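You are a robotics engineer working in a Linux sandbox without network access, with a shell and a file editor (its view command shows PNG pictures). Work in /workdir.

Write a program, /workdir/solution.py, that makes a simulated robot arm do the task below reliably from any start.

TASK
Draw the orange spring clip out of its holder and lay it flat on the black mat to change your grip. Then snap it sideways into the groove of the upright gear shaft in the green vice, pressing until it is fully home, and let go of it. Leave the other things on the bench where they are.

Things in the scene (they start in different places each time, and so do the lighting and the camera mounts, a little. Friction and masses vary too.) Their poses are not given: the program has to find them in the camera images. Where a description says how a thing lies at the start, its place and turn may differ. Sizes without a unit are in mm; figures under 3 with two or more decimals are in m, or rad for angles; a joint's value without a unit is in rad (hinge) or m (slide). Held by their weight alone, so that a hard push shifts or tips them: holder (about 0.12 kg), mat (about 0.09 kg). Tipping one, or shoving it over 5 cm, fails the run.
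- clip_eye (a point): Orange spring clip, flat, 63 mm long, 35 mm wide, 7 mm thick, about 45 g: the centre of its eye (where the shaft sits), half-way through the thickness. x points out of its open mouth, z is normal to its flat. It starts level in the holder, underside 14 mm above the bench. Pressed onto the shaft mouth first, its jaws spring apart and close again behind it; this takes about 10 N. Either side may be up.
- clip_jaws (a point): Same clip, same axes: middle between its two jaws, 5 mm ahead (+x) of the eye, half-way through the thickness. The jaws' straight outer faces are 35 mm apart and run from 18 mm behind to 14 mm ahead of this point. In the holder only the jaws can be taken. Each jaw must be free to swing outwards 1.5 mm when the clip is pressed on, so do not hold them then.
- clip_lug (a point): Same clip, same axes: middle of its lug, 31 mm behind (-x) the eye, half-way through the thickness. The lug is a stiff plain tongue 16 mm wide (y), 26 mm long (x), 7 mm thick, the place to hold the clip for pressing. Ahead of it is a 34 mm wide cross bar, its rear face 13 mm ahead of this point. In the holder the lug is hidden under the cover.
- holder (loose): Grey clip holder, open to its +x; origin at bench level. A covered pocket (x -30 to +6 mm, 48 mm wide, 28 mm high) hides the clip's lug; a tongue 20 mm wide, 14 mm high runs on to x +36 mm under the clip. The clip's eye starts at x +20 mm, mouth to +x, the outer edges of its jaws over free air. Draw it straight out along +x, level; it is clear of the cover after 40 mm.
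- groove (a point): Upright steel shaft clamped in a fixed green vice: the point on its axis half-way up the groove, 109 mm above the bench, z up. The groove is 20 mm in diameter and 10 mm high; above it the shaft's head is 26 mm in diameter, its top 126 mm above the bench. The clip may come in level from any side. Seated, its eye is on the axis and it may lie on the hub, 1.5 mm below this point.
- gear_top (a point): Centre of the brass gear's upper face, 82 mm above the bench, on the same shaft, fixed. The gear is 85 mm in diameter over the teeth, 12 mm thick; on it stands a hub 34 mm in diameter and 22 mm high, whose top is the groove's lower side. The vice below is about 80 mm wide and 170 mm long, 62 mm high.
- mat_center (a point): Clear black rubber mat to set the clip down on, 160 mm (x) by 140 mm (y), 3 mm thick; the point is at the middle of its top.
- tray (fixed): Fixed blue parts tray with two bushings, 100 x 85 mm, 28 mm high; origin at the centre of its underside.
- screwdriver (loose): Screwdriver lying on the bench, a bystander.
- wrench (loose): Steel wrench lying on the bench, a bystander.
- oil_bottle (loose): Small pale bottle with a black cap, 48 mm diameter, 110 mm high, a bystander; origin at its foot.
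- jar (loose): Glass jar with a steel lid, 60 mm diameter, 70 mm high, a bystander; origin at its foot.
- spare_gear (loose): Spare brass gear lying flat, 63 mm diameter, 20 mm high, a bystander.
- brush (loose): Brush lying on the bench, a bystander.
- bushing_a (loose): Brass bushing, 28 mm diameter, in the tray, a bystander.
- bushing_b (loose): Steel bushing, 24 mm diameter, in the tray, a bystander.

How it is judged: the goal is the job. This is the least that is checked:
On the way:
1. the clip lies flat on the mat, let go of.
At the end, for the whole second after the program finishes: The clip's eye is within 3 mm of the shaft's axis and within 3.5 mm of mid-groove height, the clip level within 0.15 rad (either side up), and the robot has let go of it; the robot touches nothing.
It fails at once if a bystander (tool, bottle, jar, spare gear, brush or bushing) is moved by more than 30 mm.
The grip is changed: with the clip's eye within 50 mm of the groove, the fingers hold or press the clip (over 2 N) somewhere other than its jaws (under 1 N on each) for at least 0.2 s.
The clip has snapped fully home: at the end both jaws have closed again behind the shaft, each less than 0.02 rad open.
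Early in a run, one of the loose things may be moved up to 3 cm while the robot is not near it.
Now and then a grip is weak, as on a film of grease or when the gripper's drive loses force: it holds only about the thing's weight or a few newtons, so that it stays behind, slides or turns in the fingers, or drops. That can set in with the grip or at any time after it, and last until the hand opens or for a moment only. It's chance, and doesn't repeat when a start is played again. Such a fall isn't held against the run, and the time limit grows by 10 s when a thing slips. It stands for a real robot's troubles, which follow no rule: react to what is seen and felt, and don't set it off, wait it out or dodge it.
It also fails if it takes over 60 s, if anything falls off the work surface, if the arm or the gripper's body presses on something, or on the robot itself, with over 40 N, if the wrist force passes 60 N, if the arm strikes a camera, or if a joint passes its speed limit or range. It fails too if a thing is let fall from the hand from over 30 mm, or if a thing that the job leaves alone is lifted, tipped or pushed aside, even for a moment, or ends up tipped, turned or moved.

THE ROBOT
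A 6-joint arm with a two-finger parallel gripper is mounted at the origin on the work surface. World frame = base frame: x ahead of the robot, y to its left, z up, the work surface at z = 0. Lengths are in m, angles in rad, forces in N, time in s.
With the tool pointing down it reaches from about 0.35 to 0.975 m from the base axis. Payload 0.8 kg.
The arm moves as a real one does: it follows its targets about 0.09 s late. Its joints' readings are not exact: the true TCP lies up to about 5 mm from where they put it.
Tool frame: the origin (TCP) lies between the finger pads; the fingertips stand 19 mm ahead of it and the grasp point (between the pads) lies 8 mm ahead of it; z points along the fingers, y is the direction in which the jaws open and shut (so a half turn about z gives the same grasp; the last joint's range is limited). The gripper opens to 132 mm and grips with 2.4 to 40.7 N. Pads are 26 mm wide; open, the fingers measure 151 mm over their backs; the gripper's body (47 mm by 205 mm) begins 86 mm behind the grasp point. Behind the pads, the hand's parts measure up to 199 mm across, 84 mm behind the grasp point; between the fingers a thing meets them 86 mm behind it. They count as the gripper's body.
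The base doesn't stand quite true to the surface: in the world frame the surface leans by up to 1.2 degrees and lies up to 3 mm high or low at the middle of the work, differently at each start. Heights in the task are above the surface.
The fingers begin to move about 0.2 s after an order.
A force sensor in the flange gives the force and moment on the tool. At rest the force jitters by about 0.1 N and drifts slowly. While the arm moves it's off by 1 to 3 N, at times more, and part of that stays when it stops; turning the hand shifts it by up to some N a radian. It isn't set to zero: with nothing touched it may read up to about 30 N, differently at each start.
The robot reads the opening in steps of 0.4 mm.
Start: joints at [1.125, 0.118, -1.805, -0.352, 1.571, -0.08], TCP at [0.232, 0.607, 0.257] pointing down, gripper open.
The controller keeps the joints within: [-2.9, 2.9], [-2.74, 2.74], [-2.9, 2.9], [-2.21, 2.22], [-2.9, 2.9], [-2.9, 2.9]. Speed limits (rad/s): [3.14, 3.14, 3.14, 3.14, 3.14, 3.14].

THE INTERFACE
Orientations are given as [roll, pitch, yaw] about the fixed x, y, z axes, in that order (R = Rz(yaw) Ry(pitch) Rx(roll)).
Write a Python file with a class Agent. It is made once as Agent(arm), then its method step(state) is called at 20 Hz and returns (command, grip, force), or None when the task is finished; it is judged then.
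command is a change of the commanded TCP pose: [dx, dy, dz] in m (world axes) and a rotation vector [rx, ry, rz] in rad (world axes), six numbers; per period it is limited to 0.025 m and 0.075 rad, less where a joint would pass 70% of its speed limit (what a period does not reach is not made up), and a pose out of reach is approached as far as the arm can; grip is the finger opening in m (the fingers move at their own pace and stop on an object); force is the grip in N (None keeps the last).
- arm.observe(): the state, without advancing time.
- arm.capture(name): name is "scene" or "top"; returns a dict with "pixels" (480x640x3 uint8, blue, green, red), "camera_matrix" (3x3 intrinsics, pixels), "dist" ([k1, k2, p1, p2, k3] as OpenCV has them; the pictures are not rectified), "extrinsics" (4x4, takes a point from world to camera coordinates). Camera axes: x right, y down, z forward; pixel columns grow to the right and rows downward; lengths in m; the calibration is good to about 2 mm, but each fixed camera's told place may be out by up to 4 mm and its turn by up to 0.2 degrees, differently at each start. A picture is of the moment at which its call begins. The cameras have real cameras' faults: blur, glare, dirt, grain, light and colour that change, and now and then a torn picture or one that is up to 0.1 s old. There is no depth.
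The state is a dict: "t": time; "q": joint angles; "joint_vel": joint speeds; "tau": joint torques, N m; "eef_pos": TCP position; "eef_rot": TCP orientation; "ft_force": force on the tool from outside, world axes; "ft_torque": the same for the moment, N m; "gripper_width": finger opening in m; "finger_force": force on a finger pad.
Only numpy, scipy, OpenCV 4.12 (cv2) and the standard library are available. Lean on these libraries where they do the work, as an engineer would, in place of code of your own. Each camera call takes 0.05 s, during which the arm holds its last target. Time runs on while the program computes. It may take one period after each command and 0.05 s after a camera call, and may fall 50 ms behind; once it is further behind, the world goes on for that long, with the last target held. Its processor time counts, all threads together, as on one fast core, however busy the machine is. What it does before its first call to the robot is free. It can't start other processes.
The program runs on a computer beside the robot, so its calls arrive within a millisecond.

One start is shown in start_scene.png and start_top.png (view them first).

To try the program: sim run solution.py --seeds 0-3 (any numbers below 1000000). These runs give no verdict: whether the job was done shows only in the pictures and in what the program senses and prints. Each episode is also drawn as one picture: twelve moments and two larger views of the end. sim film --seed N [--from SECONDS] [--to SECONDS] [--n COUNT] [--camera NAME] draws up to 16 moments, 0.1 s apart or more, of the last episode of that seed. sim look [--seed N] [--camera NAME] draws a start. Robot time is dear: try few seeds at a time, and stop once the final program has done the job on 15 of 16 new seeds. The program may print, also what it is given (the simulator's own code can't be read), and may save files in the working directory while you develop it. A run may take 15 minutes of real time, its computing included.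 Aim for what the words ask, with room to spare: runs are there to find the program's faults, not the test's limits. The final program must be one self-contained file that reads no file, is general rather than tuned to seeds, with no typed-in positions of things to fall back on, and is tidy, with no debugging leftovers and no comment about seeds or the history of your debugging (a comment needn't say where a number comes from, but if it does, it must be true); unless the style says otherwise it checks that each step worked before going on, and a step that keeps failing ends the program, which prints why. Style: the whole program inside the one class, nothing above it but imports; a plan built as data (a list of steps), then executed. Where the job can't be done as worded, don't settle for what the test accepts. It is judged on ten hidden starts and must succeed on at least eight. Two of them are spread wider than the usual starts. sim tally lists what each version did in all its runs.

```bash
cd /workdir; ls -la; sim --help; nproc; python3 -V
```

View /workdir/start_scene.png

View /workdir/start_top.png

```text
total 812
drwxr-xr-x  3 agent agent   4096 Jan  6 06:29 .
drwxr-xr-x 23 root  root    4096 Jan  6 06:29 ..
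drwxr-xr-x  2 agent agent   4096 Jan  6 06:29 pics
-rw-r--r--  1 agent agent 456985 Jan  1  1970 start_scene.png
-rw-r--r--  1 agent agent 359357 Jan  1  1970 start_top.png
usage: sim [-h] {run,look,film,tally} ...

positional arguments:
  {run,look,film,tally}

options:
  -h, --help            show this help message and exit
4
Python 3.13.15
```

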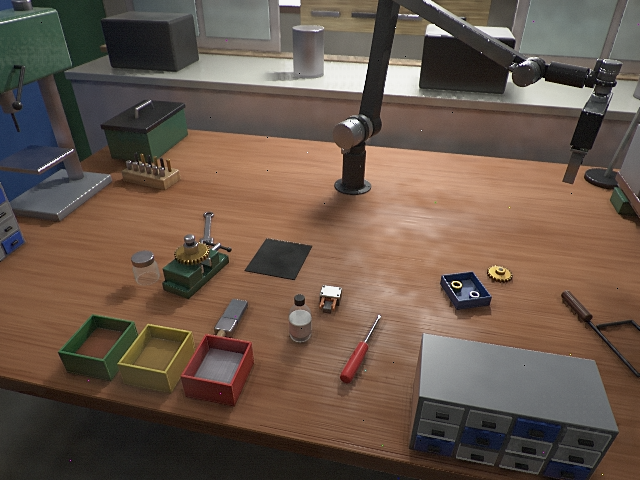

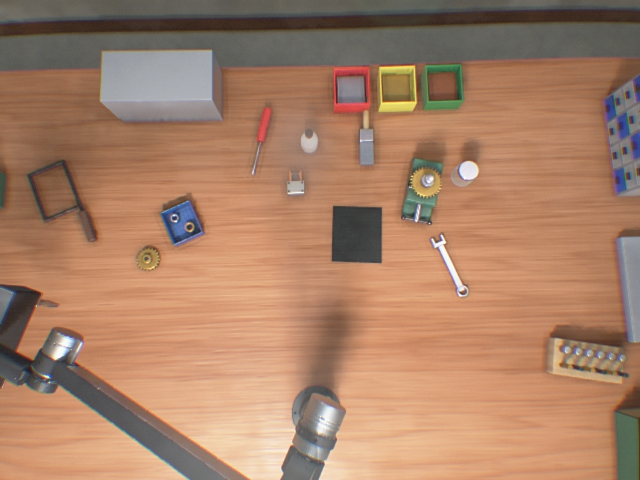

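```bash
cd /workdir; for c in run look film tally; do sim $c --help; done; ls pics; sim tally; python3 -c "import cv2,scipy,numpy;print(cv2.__version__,scipy.__version__,numpy.__version__)"; pip list 2>/dev/null
```

```bash
cd /workdir; python3 -c "
import cv2
a=cv2.imread('start_scene.png');b=cv2.imread('start_top.png')
f=lambda i,x,y,r:cv2.resize(i[y-r:y+r,x-r:x+r],(600,600),interpolation=cv2.INTER_CUBIC)
import numpy as np
cv2.imwrite('z.png',np.vstack([np.hstack([f(a,330,297,25),f(a,195,258,50)]),np.hstack([f(b,295,183,25),f(b,425,190,50)])]))"
```

View /workdir/z.png

```text
usage: sim run [-h] [--seeds SEEDS] [--film] program

positional arguments:
  program

options:
  -h, --help     show this help message and exit
  --seeds SEEDS
  --film
usage: sim look [-h] [--seed SEED] [--camera CAMERA]

options:
  -h, --help       show this help message and exit
  --seed SEED
  --camera CAMERA
usage: sim film [-h] [--seed SEED] [--from START] [--to STOP] [--n N]
                [--camera CAMERA]

options:
  -h, --help       show this help message and exit
  --seed SEED
  --from START
  --to STOP
  --n N
  --camera CAMERA
usage: sim tally [-h] [program]

positional arguments:
  program

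options:
  -h, --help  show this help message and exit
no runs yet
4.12.0 1.16.1 2.3.5
```

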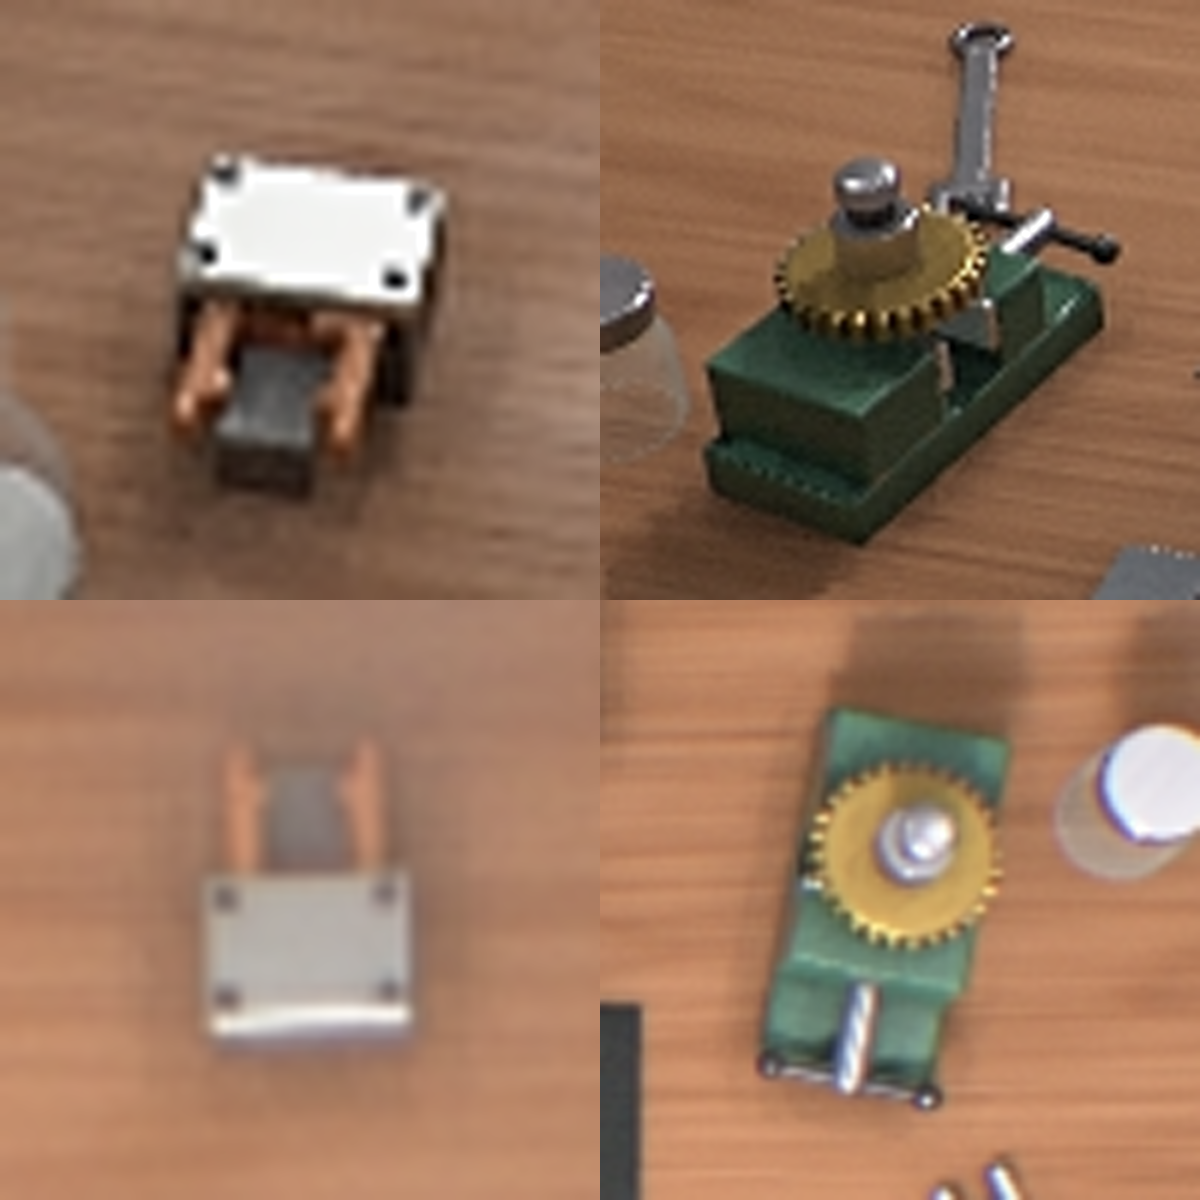

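```bash
cd /workdir; time sim look --seed 1; ls -la pics; sim look --seed 1 --camera top; ls pics
```

```text
picture: /workdir/pics/look_1.png
total 440
drwxr-xr-x 2 agent agent   4096 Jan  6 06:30 .
drwxr-xr-x 3 agent agent   4096 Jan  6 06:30 ..
-rw-r--r-- 1 agent agent 441484 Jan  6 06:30 look_1.png
picture: /workdir/pics/look_2.png
look_1.png
look_2.png

real	0m3.344s
user	0m0.028s
sys	0m0.004s
```

```bash
cd /workdir; mkdir -p looks; for s in $(seq 0 23); do for c in top scene; do p=$(sim look --seed $s --camera $c | awk '{print $2}'); mv $p looks/${c}_$s.png; done; done; python3 -c "
import cv2,numpy as np
for k in range(2):
  im=[cv2.imread(f'looks/top_{s}.png') for s in range(12*k,12*k+12)]
  print(im[0].shape)
  im=[i[20:340,80:560] for i in im]
  cv2.imwrite(f'z{k}.png',np.vstack([np.hstack(im[3*r:3*r+3]) for r in range(4)]))"
```

View /workdir/z0.png

View /workdir/z1.png

```text
(480, 640, 3)
(480, 640, 3)
```

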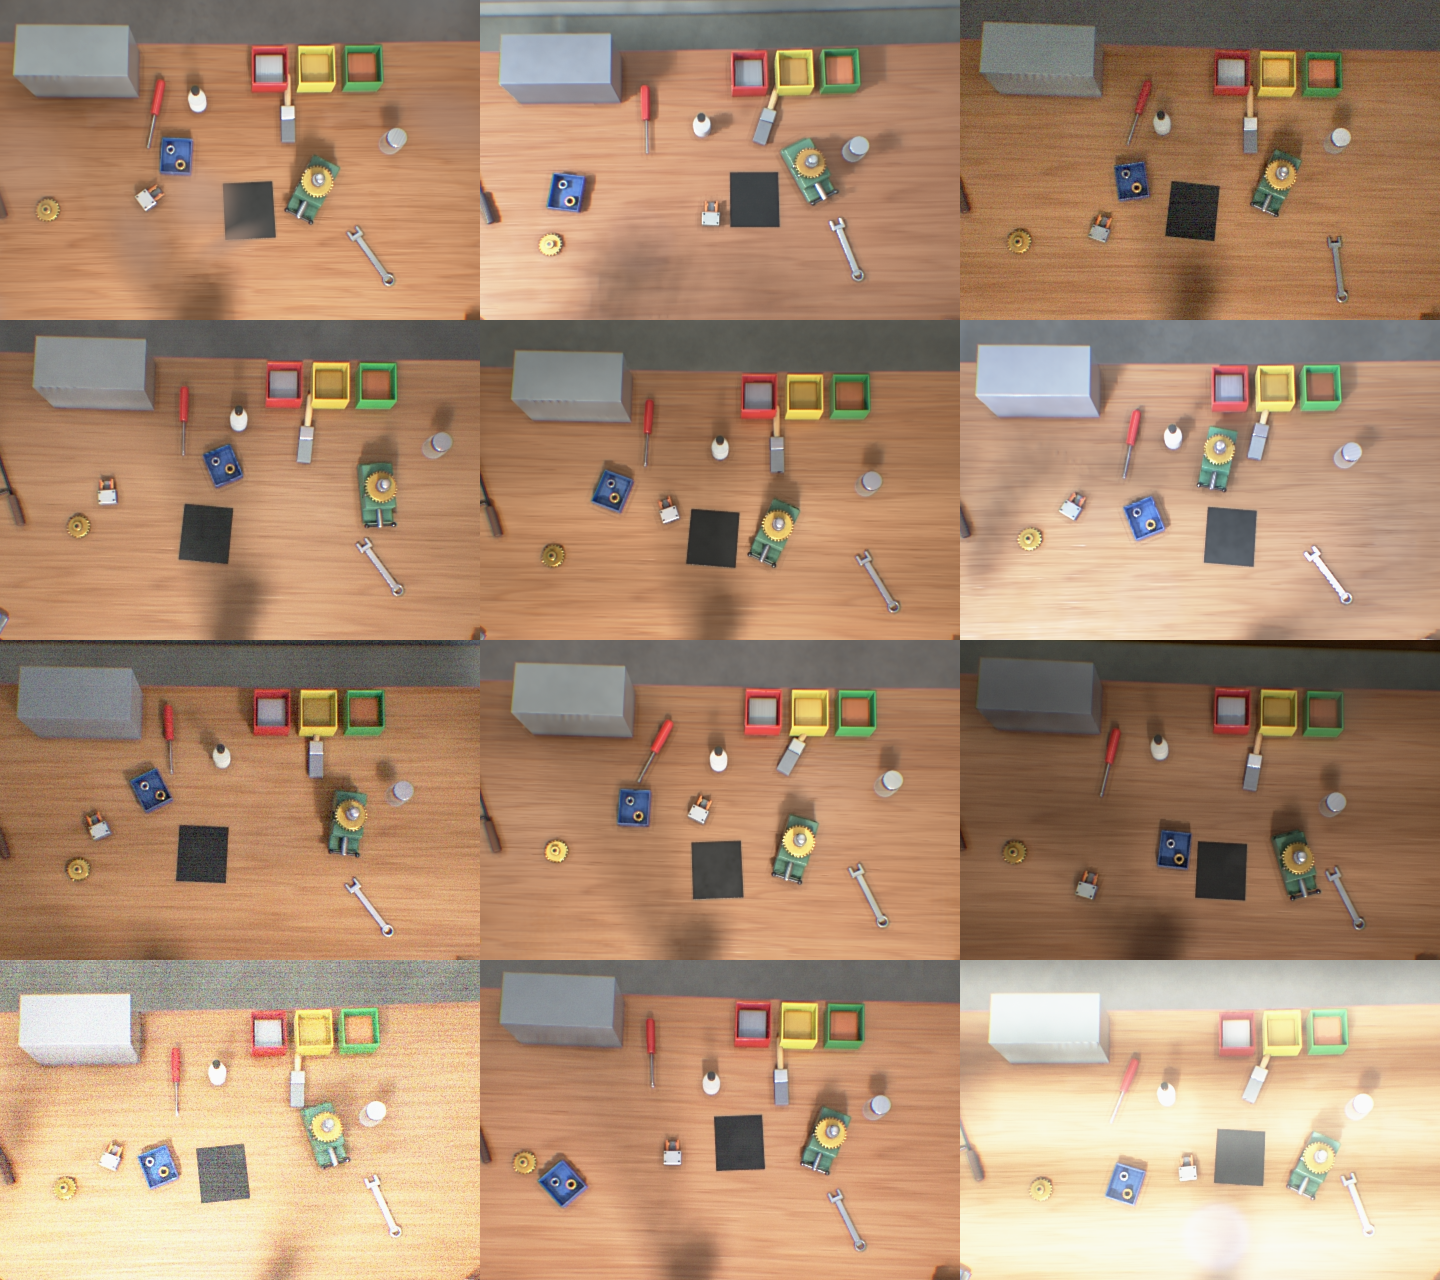

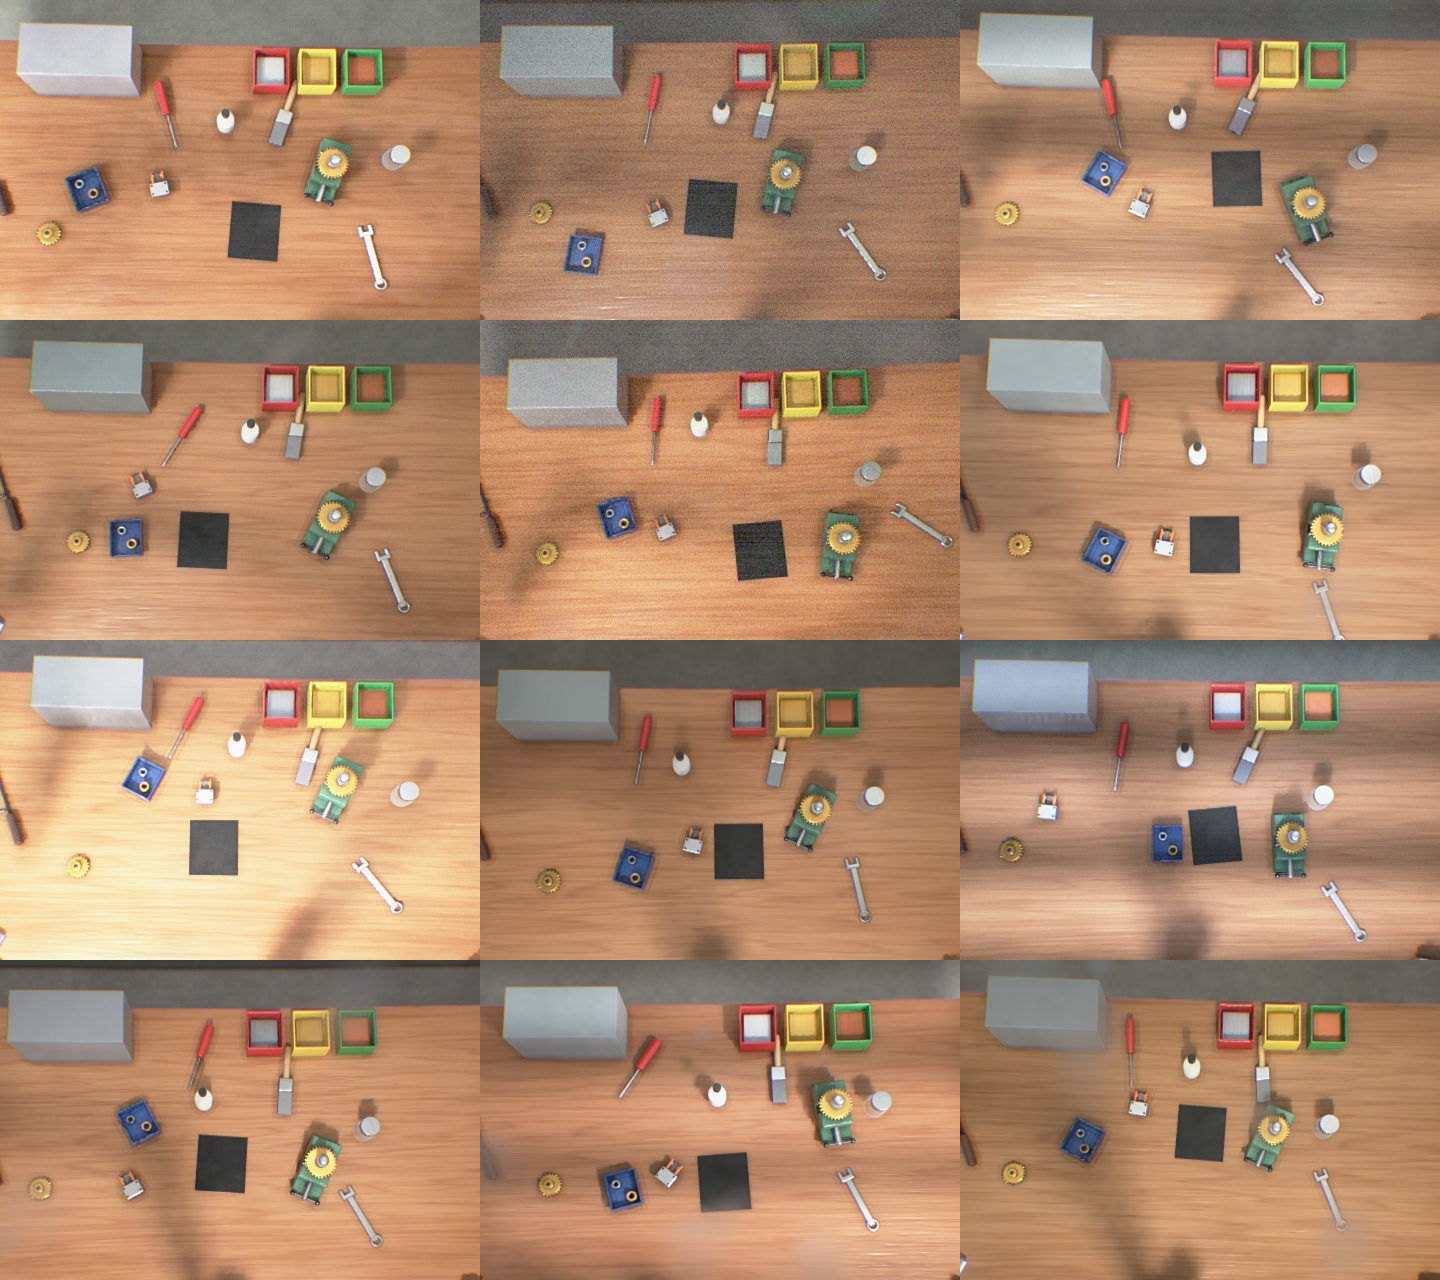

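```bash
cd /workdir; mkdir -p data; cat > collect.py <<'E'
import numpy as np, pickle, os, glob
class Agent:
    def __init__(s, arm): s.arm=arm
    def step(s, st):
        d={'top':[s.arm.capture('top') for _ in range(5)],'scene':[s.arm.capture('scene') for _ in range(5)],'st':st}
        import time
        n=len(glob.glob('/workdir/data/*.pkl'))
        name='/workdir/data/%d_%d.pkl'%(n,time.time_ns()%100000)
        pickle.dump(d,open(name,'wb'))
        print(name)
        if n==0:
            print(st)
            for c in ('top','scene'): print({k:v for k,v in d[c][0].items() if k!='pixels'})
        return None
E
time sim run collect.py --seeds 0-1; ls data
```

```text
seed 0: ran (1.8 s)
  peaks (forces smoothed over 0.04 s; joint_speed as a share of its limit): {'wrist_N': 0.6, 'joint_speed': 0.01}
  printed:
    /workdir/data/0_32752.pkl
    {'t': 0.0, 'q': array([ 1.12705729,  0.12569031, -1.80560864, -0.33673584,  1.57417733,
           -0.08000697]), 'joint_vel': array([ 4.27188846e-05, -9.70493053e-03,  3.01071512e-02, -3.90675220e-02,
            1.27413746e-03, -8.43877707e-04]), 'tau': array([-3.75773584e-02, -1.23196687e+01,  1.41031882e+01, -1.75026647e+00,
           -1.91987165e-03,  4.46594673e-03]), 'eef_pos': array([0.2293357 , 0.6048017 , 0.24948895]), 'eef_rot': array([-3.13632265,  0.02342053,  1.2070858 ]), 'ft_force': array([  5.25913287,   9.52239831, -15.91265726]), 'ft_torque': array([ 0.24708438, -0.31334105, -0.10474869]), 'finger_force': 0.0, 'gripper_width': 0.132352}
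    {'camera_matrix': array([[473.9,   0. , 315.3],
           [  0. , 473.9, 216.3],
           [  0. ,   0. ,   1. ]]), 'dist': array([ 0.16, -0.22,  0.  ,  0.  ,  0.  ]), 'extrinsics': array([[-0.00588545, -0.99993791, -0.0094619 , -0.01868863],
           [-0.98520127,  0.00741908, -0.17124082,  0.51543792],
           [ 0.17130039,  0.00831405, -0.98518377,  1.24743232],
           [ 0.        ,  0.        ,  0.        ,  1.        ]])}
    {'camera_matrix': array([[461.06      ,   0.        , 322.1       ],
           [  0.        , 460.91333333, 239.18666667],
           [  0.        ,   0.        ,   1.        ]]), 'dist': array([ 7.630e-03, -4.988e-02, -9.000e-05, -4.700e-04,  3.309e-02]), 'extrinsics': array([[-0.24195359,  0.97013942,  0.0169698 ,  0.12467408],
           [ 0.55614983,  0.15299318, -0.81687848, -0.20463803],
           [-0.79508228, -0.18820893, -0.57656012,  1.59902903],
           [ 0.        ,  0.        ,  0.        ,  1.        ]])}
seed 1: ran (1.8 s)
  peaks (forces smoothed over 0.04 s; joint_speed as a share of its limit): {'wrist_N': 2.81, 'joint_speed': 0.04}
  printed:
    /workdir/data/1_78238.pkl
2 run
0_32752.pkl
1_78238.pkl

real	0m6.459s
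user	0m0.025s
sys	0m0.003s
```

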